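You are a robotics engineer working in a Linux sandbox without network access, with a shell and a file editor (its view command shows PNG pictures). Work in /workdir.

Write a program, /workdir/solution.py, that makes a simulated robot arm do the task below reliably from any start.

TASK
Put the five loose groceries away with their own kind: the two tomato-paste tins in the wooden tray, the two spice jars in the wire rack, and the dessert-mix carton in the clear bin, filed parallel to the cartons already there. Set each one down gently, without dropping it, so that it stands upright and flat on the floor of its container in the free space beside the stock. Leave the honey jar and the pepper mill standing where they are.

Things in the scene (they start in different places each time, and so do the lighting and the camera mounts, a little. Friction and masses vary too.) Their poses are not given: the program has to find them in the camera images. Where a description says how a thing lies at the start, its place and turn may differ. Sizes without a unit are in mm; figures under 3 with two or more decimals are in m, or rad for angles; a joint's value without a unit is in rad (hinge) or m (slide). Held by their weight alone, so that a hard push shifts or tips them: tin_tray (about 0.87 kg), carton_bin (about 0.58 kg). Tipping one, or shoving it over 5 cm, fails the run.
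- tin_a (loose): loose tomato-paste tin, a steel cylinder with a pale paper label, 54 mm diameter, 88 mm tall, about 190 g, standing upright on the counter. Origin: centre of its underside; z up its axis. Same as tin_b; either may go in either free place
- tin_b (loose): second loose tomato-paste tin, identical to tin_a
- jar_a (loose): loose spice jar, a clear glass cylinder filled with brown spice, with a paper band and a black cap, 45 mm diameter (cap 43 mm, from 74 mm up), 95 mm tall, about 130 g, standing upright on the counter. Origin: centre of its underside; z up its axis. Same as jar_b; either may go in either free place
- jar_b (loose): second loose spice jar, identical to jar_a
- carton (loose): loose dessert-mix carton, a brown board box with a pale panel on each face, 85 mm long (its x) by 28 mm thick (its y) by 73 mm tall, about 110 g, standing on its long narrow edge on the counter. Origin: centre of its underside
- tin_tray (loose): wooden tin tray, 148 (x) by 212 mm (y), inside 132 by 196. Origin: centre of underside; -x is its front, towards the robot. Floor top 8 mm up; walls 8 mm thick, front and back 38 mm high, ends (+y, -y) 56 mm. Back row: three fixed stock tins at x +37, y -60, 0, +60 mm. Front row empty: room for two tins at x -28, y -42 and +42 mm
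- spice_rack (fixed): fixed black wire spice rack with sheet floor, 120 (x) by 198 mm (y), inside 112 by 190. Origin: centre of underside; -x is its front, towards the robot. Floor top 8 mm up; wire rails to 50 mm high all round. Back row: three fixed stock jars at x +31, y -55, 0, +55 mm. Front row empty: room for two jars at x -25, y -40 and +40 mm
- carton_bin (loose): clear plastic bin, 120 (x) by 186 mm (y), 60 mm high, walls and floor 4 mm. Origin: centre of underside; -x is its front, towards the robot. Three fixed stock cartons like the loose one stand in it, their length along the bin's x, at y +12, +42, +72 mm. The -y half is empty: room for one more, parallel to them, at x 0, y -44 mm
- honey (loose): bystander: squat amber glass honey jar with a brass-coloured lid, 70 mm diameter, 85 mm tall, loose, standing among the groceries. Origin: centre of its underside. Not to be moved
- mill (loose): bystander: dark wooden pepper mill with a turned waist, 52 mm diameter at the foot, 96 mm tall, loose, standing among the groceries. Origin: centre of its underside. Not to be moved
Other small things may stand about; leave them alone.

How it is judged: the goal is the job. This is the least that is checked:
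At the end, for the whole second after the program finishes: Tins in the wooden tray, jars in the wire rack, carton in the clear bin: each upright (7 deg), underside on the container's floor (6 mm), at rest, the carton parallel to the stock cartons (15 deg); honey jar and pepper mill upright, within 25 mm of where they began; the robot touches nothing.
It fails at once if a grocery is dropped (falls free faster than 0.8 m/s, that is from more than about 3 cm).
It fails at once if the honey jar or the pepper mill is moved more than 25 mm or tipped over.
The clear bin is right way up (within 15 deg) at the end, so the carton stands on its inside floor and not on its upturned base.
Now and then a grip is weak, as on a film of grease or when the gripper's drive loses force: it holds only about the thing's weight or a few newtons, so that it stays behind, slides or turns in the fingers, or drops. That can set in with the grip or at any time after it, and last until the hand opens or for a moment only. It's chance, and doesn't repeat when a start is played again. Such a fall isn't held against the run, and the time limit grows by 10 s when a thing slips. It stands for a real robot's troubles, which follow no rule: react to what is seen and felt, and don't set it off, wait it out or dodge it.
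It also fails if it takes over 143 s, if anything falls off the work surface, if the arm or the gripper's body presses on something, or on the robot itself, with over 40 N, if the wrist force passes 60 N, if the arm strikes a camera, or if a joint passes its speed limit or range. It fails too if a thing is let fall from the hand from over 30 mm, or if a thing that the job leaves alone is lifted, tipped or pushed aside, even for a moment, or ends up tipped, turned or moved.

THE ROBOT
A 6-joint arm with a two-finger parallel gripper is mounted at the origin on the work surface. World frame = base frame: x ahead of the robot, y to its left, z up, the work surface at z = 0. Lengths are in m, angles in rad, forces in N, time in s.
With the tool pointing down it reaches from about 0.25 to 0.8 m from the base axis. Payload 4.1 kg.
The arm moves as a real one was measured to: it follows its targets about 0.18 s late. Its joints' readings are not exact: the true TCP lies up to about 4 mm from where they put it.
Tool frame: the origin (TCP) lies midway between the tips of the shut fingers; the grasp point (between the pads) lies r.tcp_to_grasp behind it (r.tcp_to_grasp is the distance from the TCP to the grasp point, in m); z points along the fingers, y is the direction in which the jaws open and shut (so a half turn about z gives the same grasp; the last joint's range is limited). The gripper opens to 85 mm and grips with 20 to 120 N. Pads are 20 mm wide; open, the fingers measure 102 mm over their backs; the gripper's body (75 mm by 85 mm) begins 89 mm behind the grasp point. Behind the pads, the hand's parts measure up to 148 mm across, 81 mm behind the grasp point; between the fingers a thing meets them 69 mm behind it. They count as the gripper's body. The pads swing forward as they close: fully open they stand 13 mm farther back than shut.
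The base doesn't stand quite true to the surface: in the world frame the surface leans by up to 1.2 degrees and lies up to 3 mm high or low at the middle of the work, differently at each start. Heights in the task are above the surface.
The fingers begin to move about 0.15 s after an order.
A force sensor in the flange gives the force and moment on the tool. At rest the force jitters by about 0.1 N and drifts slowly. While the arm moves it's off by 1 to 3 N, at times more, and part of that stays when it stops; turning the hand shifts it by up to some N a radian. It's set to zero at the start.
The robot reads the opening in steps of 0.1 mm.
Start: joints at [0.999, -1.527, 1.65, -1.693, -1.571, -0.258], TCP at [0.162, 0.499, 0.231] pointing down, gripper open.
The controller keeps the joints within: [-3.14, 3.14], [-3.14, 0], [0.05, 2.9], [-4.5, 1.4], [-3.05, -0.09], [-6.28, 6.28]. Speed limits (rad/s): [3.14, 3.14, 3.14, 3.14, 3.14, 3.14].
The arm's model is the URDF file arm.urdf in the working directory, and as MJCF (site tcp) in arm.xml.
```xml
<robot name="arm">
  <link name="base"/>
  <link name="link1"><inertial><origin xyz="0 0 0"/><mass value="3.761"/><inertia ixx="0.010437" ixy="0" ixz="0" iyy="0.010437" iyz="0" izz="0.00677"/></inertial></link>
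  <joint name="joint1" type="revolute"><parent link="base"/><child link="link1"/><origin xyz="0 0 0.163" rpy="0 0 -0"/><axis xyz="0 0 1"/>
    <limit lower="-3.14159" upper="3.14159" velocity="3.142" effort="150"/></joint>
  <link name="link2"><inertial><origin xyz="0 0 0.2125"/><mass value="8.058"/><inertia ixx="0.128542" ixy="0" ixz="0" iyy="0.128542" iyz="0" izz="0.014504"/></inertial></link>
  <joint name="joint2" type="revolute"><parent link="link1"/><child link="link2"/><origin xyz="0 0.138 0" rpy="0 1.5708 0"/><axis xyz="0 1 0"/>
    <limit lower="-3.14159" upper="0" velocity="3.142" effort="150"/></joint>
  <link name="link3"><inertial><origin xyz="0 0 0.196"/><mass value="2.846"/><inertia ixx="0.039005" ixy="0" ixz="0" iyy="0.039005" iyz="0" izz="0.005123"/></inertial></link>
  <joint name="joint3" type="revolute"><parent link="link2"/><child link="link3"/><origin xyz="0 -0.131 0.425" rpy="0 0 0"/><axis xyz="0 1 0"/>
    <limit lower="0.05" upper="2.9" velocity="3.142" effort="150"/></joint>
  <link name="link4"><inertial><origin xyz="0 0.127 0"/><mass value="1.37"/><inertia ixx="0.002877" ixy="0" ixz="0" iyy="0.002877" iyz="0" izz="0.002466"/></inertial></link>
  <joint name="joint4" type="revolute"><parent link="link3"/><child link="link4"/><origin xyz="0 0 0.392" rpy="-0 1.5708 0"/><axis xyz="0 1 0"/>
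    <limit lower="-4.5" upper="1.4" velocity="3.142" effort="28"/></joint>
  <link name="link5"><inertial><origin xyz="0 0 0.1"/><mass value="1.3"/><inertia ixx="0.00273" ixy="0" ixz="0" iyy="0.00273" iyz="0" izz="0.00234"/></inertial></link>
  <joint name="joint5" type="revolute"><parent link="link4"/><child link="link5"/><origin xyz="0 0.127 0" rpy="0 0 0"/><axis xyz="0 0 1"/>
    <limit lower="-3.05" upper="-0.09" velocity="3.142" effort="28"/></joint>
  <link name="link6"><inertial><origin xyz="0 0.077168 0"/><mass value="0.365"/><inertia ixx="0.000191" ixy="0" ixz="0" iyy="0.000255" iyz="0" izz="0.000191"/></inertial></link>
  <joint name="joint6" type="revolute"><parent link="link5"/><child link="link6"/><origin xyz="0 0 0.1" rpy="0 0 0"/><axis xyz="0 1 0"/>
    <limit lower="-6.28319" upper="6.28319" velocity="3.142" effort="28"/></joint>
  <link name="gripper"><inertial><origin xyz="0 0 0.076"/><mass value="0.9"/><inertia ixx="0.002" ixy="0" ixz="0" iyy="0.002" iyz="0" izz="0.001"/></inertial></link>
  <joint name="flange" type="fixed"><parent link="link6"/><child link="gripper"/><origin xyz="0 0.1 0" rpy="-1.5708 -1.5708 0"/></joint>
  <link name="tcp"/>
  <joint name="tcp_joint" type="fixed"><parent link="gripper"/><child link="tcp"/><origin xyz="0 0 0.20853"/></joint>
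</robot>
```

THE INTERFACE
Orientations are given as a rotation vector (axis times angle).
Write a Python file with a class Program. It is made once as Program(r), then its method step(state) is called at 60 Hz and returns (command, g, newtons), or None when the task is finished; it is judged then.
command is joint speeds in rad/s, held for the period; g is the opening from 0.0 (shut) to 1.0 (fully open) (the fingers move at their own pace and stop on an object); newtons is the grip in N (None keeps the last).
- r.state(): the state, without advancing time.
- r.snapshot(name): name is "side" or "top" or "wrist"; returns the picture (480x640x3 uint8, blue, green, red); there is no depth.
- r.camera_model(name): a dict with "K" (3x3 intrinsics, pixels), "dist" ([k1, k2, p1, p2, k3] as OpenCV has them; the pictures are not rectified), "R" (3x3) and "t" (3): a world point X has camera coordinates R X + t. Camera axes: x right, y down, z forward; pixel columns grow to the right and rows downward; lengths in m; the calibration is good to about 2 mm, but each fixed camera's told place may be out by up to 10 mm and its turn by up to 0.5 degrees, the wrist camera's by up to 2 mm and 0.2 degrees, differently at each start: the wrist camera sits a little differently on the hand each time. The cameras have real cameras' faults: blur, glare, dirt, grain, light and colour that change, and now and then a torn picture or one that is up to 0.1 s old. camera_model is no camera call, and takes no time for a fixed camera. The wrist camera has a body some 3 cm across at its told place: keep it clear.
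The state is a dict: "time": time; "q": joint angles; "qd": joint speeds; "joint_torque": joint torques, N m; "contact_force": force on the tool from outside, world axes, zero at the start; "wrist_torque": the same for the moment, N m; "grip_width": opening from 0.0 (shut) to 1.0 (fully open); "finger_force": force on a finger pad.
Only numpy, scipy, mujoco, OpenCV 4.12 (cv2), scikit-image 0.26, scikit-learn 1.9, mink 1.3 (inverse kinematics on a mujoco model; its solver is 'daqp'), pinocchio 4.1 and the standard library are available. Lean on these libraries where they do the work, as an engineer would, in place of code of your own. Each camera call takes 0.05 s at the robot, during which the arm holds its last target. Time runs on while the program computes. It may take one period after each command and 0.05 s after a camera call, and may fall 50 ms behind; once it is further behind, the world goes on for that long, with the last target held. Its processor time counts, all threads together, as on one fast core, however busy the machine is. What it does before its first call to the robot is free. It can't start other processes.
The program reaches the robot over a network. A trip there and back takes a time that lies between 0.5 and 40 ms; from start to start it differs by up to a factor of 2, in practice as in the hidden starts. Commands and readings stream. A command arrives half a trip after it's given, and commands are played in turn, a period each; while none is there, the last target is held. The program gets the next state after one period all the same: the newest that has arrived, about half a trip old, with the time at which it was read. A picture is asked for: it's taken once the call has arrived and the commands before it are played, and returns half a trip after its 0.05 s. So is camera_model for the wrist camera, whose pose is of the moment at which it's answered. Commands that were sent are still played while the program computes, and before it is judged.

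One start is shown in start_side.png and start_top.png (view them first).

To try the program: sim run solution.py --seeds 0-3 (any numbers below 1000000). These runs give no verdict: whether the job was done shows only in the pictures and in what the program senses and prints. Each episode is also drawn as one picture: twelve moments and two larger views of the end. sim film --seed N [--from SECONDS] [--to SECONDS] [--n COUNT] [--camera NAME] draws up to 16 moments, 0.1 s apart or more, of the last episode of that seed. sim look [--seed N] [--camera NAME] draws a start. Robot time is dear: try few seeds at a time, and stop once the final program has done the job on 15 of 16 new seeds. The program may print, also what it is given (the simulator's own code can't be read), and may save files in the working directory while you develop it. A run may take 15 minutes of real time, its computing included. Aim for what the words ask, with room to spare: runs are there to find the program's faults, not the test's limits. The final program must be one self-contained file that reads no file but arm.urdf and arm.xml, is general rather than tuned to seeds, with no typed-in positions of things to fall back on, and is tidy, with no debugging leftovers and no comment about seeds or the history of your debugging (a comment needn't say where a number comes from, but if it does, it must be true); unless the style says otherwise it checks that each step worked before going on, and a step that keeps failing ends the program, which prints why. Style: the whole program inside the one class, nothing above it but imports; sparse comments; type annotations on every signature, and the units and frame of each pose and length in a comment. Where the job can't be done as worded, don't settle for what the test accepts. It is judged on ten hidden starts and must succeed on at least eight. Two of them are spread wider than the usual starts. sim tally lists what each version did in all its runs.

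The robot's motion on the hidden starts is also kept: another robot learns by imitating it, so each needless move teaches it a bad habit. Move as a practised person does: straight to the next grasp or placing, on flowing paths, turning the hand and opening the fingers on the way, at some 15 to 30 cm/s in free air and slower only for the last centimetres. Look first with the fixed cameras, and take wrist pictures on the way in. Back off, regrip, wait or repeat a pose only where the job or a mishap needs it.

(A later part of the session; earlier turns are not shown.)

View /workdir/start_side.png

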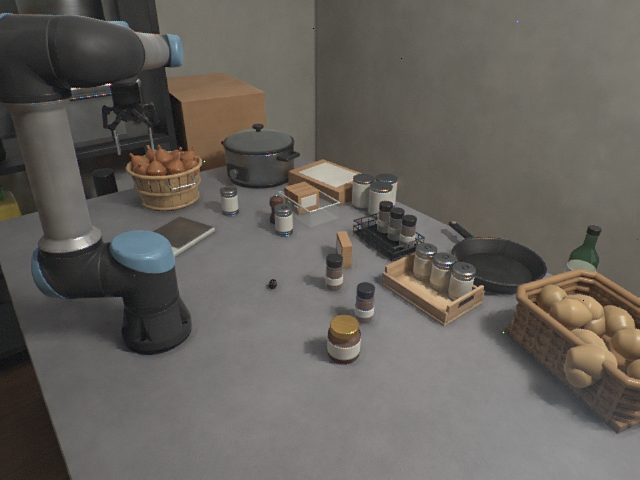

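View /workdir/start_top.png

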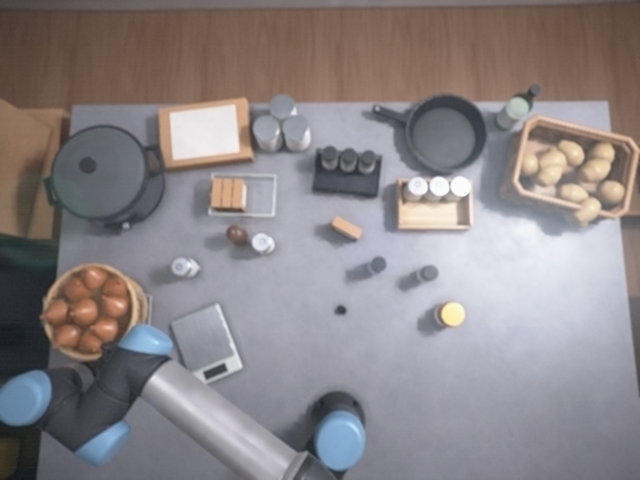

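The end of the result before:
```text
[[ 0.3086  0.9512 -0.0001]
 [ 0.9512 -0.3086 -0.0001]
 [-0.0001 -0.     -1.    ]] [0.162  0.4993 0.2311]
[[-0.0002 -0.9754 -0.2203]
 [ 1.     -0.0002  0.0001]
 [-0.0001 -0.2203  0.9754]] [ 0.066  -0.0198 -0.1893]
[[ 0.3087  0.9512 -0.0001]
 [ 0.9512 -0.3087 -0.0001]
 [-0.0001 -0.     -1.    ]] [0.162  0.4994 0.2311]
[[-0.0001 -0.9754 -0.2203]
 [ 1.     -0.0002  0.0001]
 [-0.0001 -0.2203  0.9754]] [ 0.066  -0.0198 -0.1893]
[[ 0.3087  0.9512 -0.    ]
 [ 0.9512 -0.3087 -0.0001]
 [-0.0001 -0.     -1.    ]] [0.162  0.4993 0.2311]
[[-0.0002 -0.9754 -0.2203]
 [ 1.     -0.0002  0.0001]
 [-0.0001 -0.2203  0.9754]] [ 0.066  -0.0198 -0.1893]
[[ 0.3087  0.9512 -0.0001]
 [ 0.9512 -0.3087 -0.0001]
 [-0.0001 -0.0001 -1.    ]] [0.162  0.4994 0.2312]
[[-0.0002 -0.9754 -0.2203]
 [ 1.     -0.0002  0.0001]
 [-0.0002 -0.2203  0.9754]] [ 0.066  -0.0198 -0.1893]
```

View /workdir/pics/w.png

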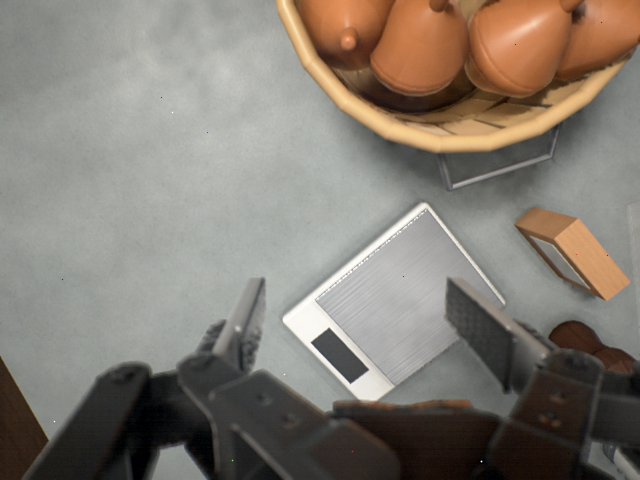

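```bash
cd /workdir; cat > dev/scan.py <<'E'
import numpy as np, pickle, time, mujoco, mink
from scipy.spatial.transform import Rotation as Ro
class Program:
    def __init__(s,r):
        s.r=r; s.m=mujoco.MjModel.from_xml_path('arm.xml'); s.c=mink.Configuration(s.m)
        s.t=mink.FrameTask('tcp','site',1.,.3); s.c.update(r.state()['q']); s.g=s.run(); s.log=[]; s.pics=[]; s.o=1.
    def step(s,st):
        s.st=st; s.log.append((st,s.c.q.copy())); return next(s.g,None)
    def snap(s):
        t0=s.st['time']; im=s.r.snapshot('wrist'); st=s.r.state(); s.pics.append((t0,st,im))
    def run(s):
        d={n:(s.r.snapshot(n),s.r.camera_model(n)) for n in ('top','side','wrist')}
        p=np.array([.162,.499,.231,1.257])
        for w,o in (([.42,.25,.18,0],1),([.42,0,.18,0],1),([.42,-.25,.18,0],1),([.55,-.25,.19,0],.635),([.57,0,.19,0],.53),([.55,.25,.19,0],.33)):
            w=np.array(w);N=int(np.linalg.norm(w[:3]-p[:3])/.18*60)
            for i in range(N+30):
                u=min(1,(i+1)/N);u=u*u*(3-2*u);x=p+(w-p)*u
                R=Ro.from_euler('ZX',[x[3],np.pi]).as_matrix()
                s.t.set_target(mink.SE3.from_rotation_and_translation(mink.SO3.from_matrix(R),x[:3]))
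                v=mink.solve_ik(s.c,[s.t],1/60,'daqp',1e-6); s.c.integrate_inplace(v,1/60)
                yield v,o,30
                if i in (int(N*.6),int(N*.8),N,N+29): s.snap()
            p=w
        f='data/scan_%d.pkl'%time.time_ns(); pickle.dump((d,s.log,s.pics),open(f,'wb')); print(f)
E
sim run dev/scan.py --seeds 10-11 | tee cap.log; awk '/^seed/{s=$2; sub(":","",s)} /data\/scan/{print "mv "$1" data/scan"s".pkl"}' cap.log | sh
python3 -c "
import pickle,cv2,numpy as np
np.set_printoptions(precision=4,suppress=True,linewidth=200)
L=[]
for s in (10,11):
  d,log,pics=pickle.load(open(f'data/scan{s}.pkl','rb'))
  L+=[p[2] for p in pics[3::4]]
  print([(round(p[1]['time']-p[0],3)) for p in pics])
  print(log[-1][0]['q']-log[-1][1])
for st,q in log[150:290:2]: print(round(st['time'],3),round(q[0],4),round(st['q'][0],4),round(st['qd'][0],3),st['contact_force'])
cv2.imwrite('pics/w.png',np.vstack([np.hstack(L[i:i+3]) for i in range(0,12,3)]))
"
```

View /workdir/pics/w.png

```text
seed 10: ran (14.27 s)
  peaks (forces smoothed over 0.04 s; joint_speed as a share of its limit): {'wrist_N': 1.41, 'joint_speed': 0.2}
  printed:
    data/scan_1799214301100294206.pkl
seed 11: ran (14.31 s, 0.06 s of it while the program computed)
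  peaks (forces smoothed over 0.04 s; joint_speed as a share of its limit): {'wrist_N': 1.39, 'joint_speed': 0.2}
  printed:
    data/scan_1799214299246966527.pkl
seed 10 drawn, picture: /workdir/pics/film_34_10.png
seed 11 drawn, picture: /workdir/pics/film_34_11.png
2 run
[0.067, 0.067, 0.058, 0.067, 0.067, 0.058, 0.067, 0.067, 0.058, 0.067, 0.067, 0.058, 0.067, 0.067, 0.058, 0.067, 0.067, 0.058, 0.067, 0.067, 0.058, 0.067, 0.067, 0.058]
[-0.     -0.0001  0.      0.     -0.     -0.    ]
[0.058, 0.058, 0.067, 0.067, 0.058, 0.058, 0.067, 0.067, 0.067, 0.058, 0.067, 0.067, 0.067, 0.058, 0.058, 0.067, 0.067, 0.058, 0.058, 0.067, 0.067, 0.058, 0.058, 0.067]
[-0.0001 -0.      0.0001  0.0001 -0.0001 -0.0001]
2.875 0.2592 0.2592 -0.002 [-2.3236  1.669   0.5841]
2.975 0.2583 0.2592 0.0 [-2.4841  1.7069  0.6827]
3.008 0.2557 0.2591 -0.003 [-2.3368  1.7405  0.6136]
3.042 0.2515 0.259 -0.006 [-2.3263  2.1973  0.5507]
3.075 0.2457 0.2586 -0.024 [-2.1657  2.0693  0.3333]
3.108 0.2384 0.2575 -0.046 [-2.2671  2.223   0.439 ]
3.142 0.2297 0.2554 -0.076 [-2.5575  2.4804  0.5259]
3.175 0.2197 0.2523 -0.11 [-2.7429  2.2481 -0.2031]
3.208 0.2083 0.248 -0.149 [-2.4552  2.155   0.3077]
3.242 0.1956 0.2424 -0.187 [-2.0089  2.2234 -0.1908]
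3.275 0.1818 0.2356 -0.225 [-1.8883  2.5394 -0.4874]
3.308 0.1669 0.2274 -0.263 [-1.8175  2.8049 -0.5323]
3.342 0.1509 0.218 -0.303 [-1.6792  3.0367  0.0126]
3.375 0.1339 0.2073 -0.34 [-2.1917  3.5898  0.0871]
3.408 0.116 0.1953 -0.376 [-2.1705  3.4177  0.2566]
3.442 0.0973 0.1822 -0.41 [-0.7307  2.5923  0.8211]
3.475 0.0779 0.1679 -0.442 [-1.6159  3.0501  1.4457]
3.508 0.0578 0.1527 -0.473 [-3.1488  0.9567  2.0265]
3.542 0.0372 0.1364 -0.501 [-1.7656  1.3853  1.1412]
3.575 0.0161 0.1192 -0.527 [-2.363   1.3665  0.5117]
3.608 -0.0053 0.1012 -0.551 [-1.9407  1.3725  0.6598]
3.642 -0.0269 0.0825 -0.571 [-1.6705  3.4335  0.8919]
3.675 -0.0486 0.063 -0.593 [-2.868   3.3909  0.5825]
3.708 -0.0703 0.0431 -0.606 [-2.3906  2.7786  0.1829]
3.742 -0.0919 0.0226 -0.619 [-2.6326  2.6045  0.3472]
3.775 -0.1131 0.0018 -0.626 [-0.9381  2.3595 -0.3455]
3.867 -0.134 -0.0543 -0.533 [-2.1906  0.7428 -0.3973]
3.9 -0.1544 -0.0705 -0.451 [-1.9798  1.4804 -0.9385]
3.933 -0.1742 -0.0852 -0.444 [-1.5684  2.3296  0.1416]
3.967 -0.1932 -0.1004 -0.469 [-1.4371  3.0245  1.0455]
4.0 -0.2113 -0.1165 -0.493 [-1.2923  2.8769  0.6556]
4.033 -0.2285 -0.1333 -0.515 [-1.5024  2.0694  0.8734]
4.067 -0.2445 -0.1506 -0.525 [-1.9302  1.5    -0.1847]
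4.1 -0.2594 -0.1681 -0.524 [-1.8093  1.1035  0.0582]
4.192 -0.273 -0.2145 -0.454 [-2.7009  0.739  -0.7427]
4.225 -0.2853 -0.2281 -0.368 [-2.247   1.2008  0.6329]
4.258 -0.296 -0.2396 -0.325 [-2.2262  2.2387 -0.2857]
4.292 -0.3052 -0.2502 -0.313 [-2.5816  1.9926 -1.1474]
4.325 -0.3127 -0.2606 -0.312 [-1.9901  0.7152 -0.5459]
4.358 -0.3185 -0.2709 -0.301 [-0.7117  1.637  -0.2284]
4.392 -0.3224 -0.2806 -0.284 [-1.3177  2.5472  0.1589]
4.425 -0.3245 -0.2897 -0.259 [-1.4505  1.5125 -0.0599]
4.458 -0.3247 -0.2978 -0.226 [-2.2873  1.6921  0.9636]
4.558 -0.3247 -0.3143 -0.106 [-2.0567  1.0487 -0.138 ]
4.592 -0.3247 -0.3174 -0.078 [-1.9132  1.1516  0.5343]
4.625 -0.3247 -0.3196 -0.055 [-2.6299  1.5863  0.8674]
4.658 -0.3247 -0.3212 -0.04 [-1.7777  1.628   0.6712]
4.692 -0.3247 -0.3223 -0.03 [-1.8541  1.5289  0.2282]
4.725 -0.3247 -0.323 -0.019 [-1.3788  1.6125  0.0639]
4.758 -0.3247 -0.3235 -0.012 [-1.4628  2.0424  0.2351]
4.792 -0.3247 -0.3239 -0.01 [-1.3642  2.219   0.532 ]
4.825 -0.3247 -0.3241 -0.008 [-1.3943  2.371   0.12  ]
4.858 -0.3247 -0.3244 -0.003 [-1.5029  2.1869  0.4552]
4.892 -0.3247 -0.3245 -0.003 [-1.3755  2.145   0.3714]
4.925 -0.3247 -0.3246 -0.002 [-1.4944  2.2512  0.3162]
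4.958 -0.3247 -0.3246 -0.001 [-1.3298  2.2259  0.168 ]
4.992 -0.3247 -0.3247 -0.001 [-1.4952  2.3611  0.2356]
5.092 -0.325 -0.3247 -0.002 [-1.6603  2.3571  0.2243]
5.125 -0.327 -0.3247 0.0 [-1.4842  2.5304  0.5234]
5.158 -0.3309 -0.3248 -0.004 [-1.3503  2.4003  0.2162]
5.192 -0.3367 -0.3251 -0.015 [-1.44    2.5769  0.3941]
5.225 -0.3441 -0.326 -0.039 [-1.3831  2.711  -0.0435]
5.258 -0.3532 -0.3278 -0.069 [-1.5735  2.545   0.7537]
5.292 -0.3637 -0.3307 -0.107 [-1.6764  2.6792  0.1064]
5.325 -0.3755 -0.3349 -0.148 [-2.9343  2.6515 -0.244 ]
5.358 -0.3886 -0.3405 -0.187 [-2.1895  2.4365  0.2517]
5.392 -0.4028 -0.3475 -0.231 [-2.2257  3.3381  0.9691]
5.425 -0.418 -0.3558 -0.272 [-2.0477  2.313   0.8238]
5.458 -0.434 -0.3656 -0.311 [-2.2614  1.9376 -0.4871]
5.492 -0.4507 -0.3766 -0.349 [-2.0062  2.5085 -0.0675]
```

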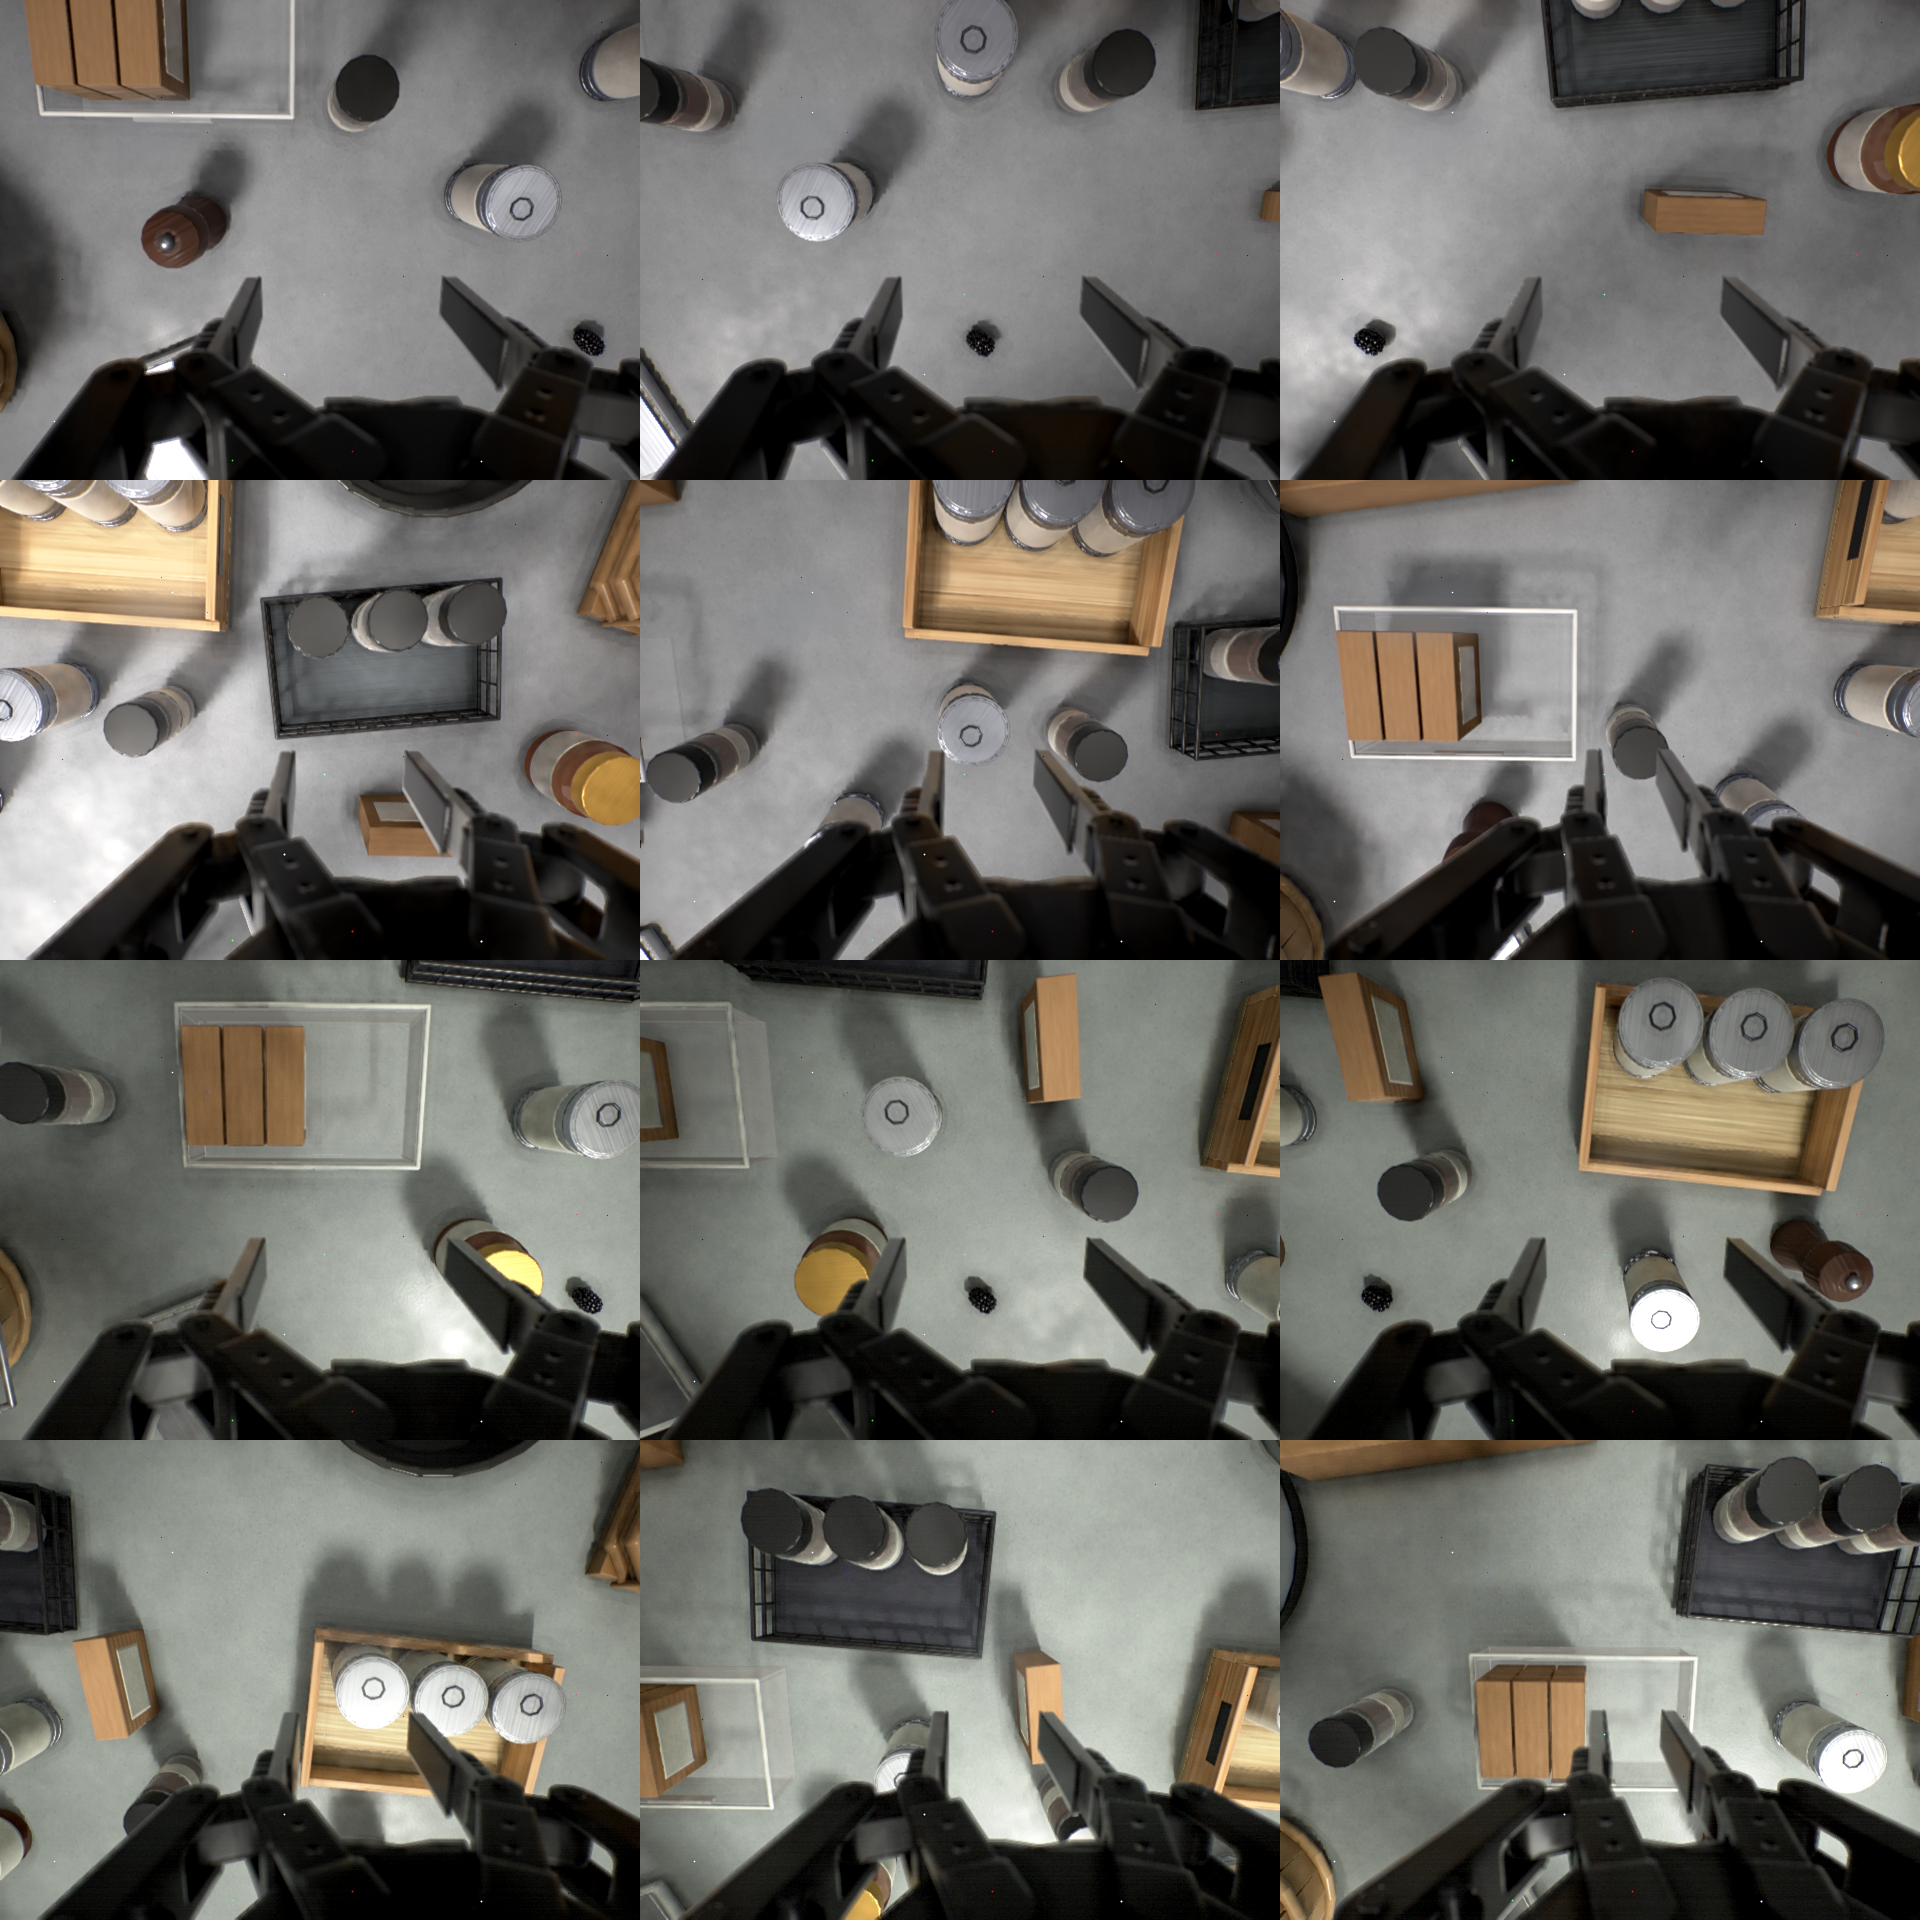

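```bash
cd /workdir; python3 -c "
import pickle,cv2,numpy as np
a=pickle.load(open('data/scan10.pkl','rb'))[2][3::4];b=pickle.load(open('data/scan11.pkl','rb'))[2][3::4]
s=pickle.load(open('data/s1.pkl','rb'))['side'][0];s2=pickle.load(open('data/s3.pkl','rb'))['side'][0]
def c(im,x,y,w): return cv2.resize(im[y:y+w,x:x+w],(600,600),interpolation=cv2.INTER_CUBIC)
L=[c(a[0][2],430,130,140),c(a[4][2],0,220,130),c(a[3][2],370,90,170),c(s,340,240,130),c(s2,260,190,180),c(b[2][2],290,10,230)]
cv2.imwrite('pics/w.png',np.vstack([np.hstack(L[:3]),np.hstack(L[3:])]))"
```

View /workdir/pics/w.png

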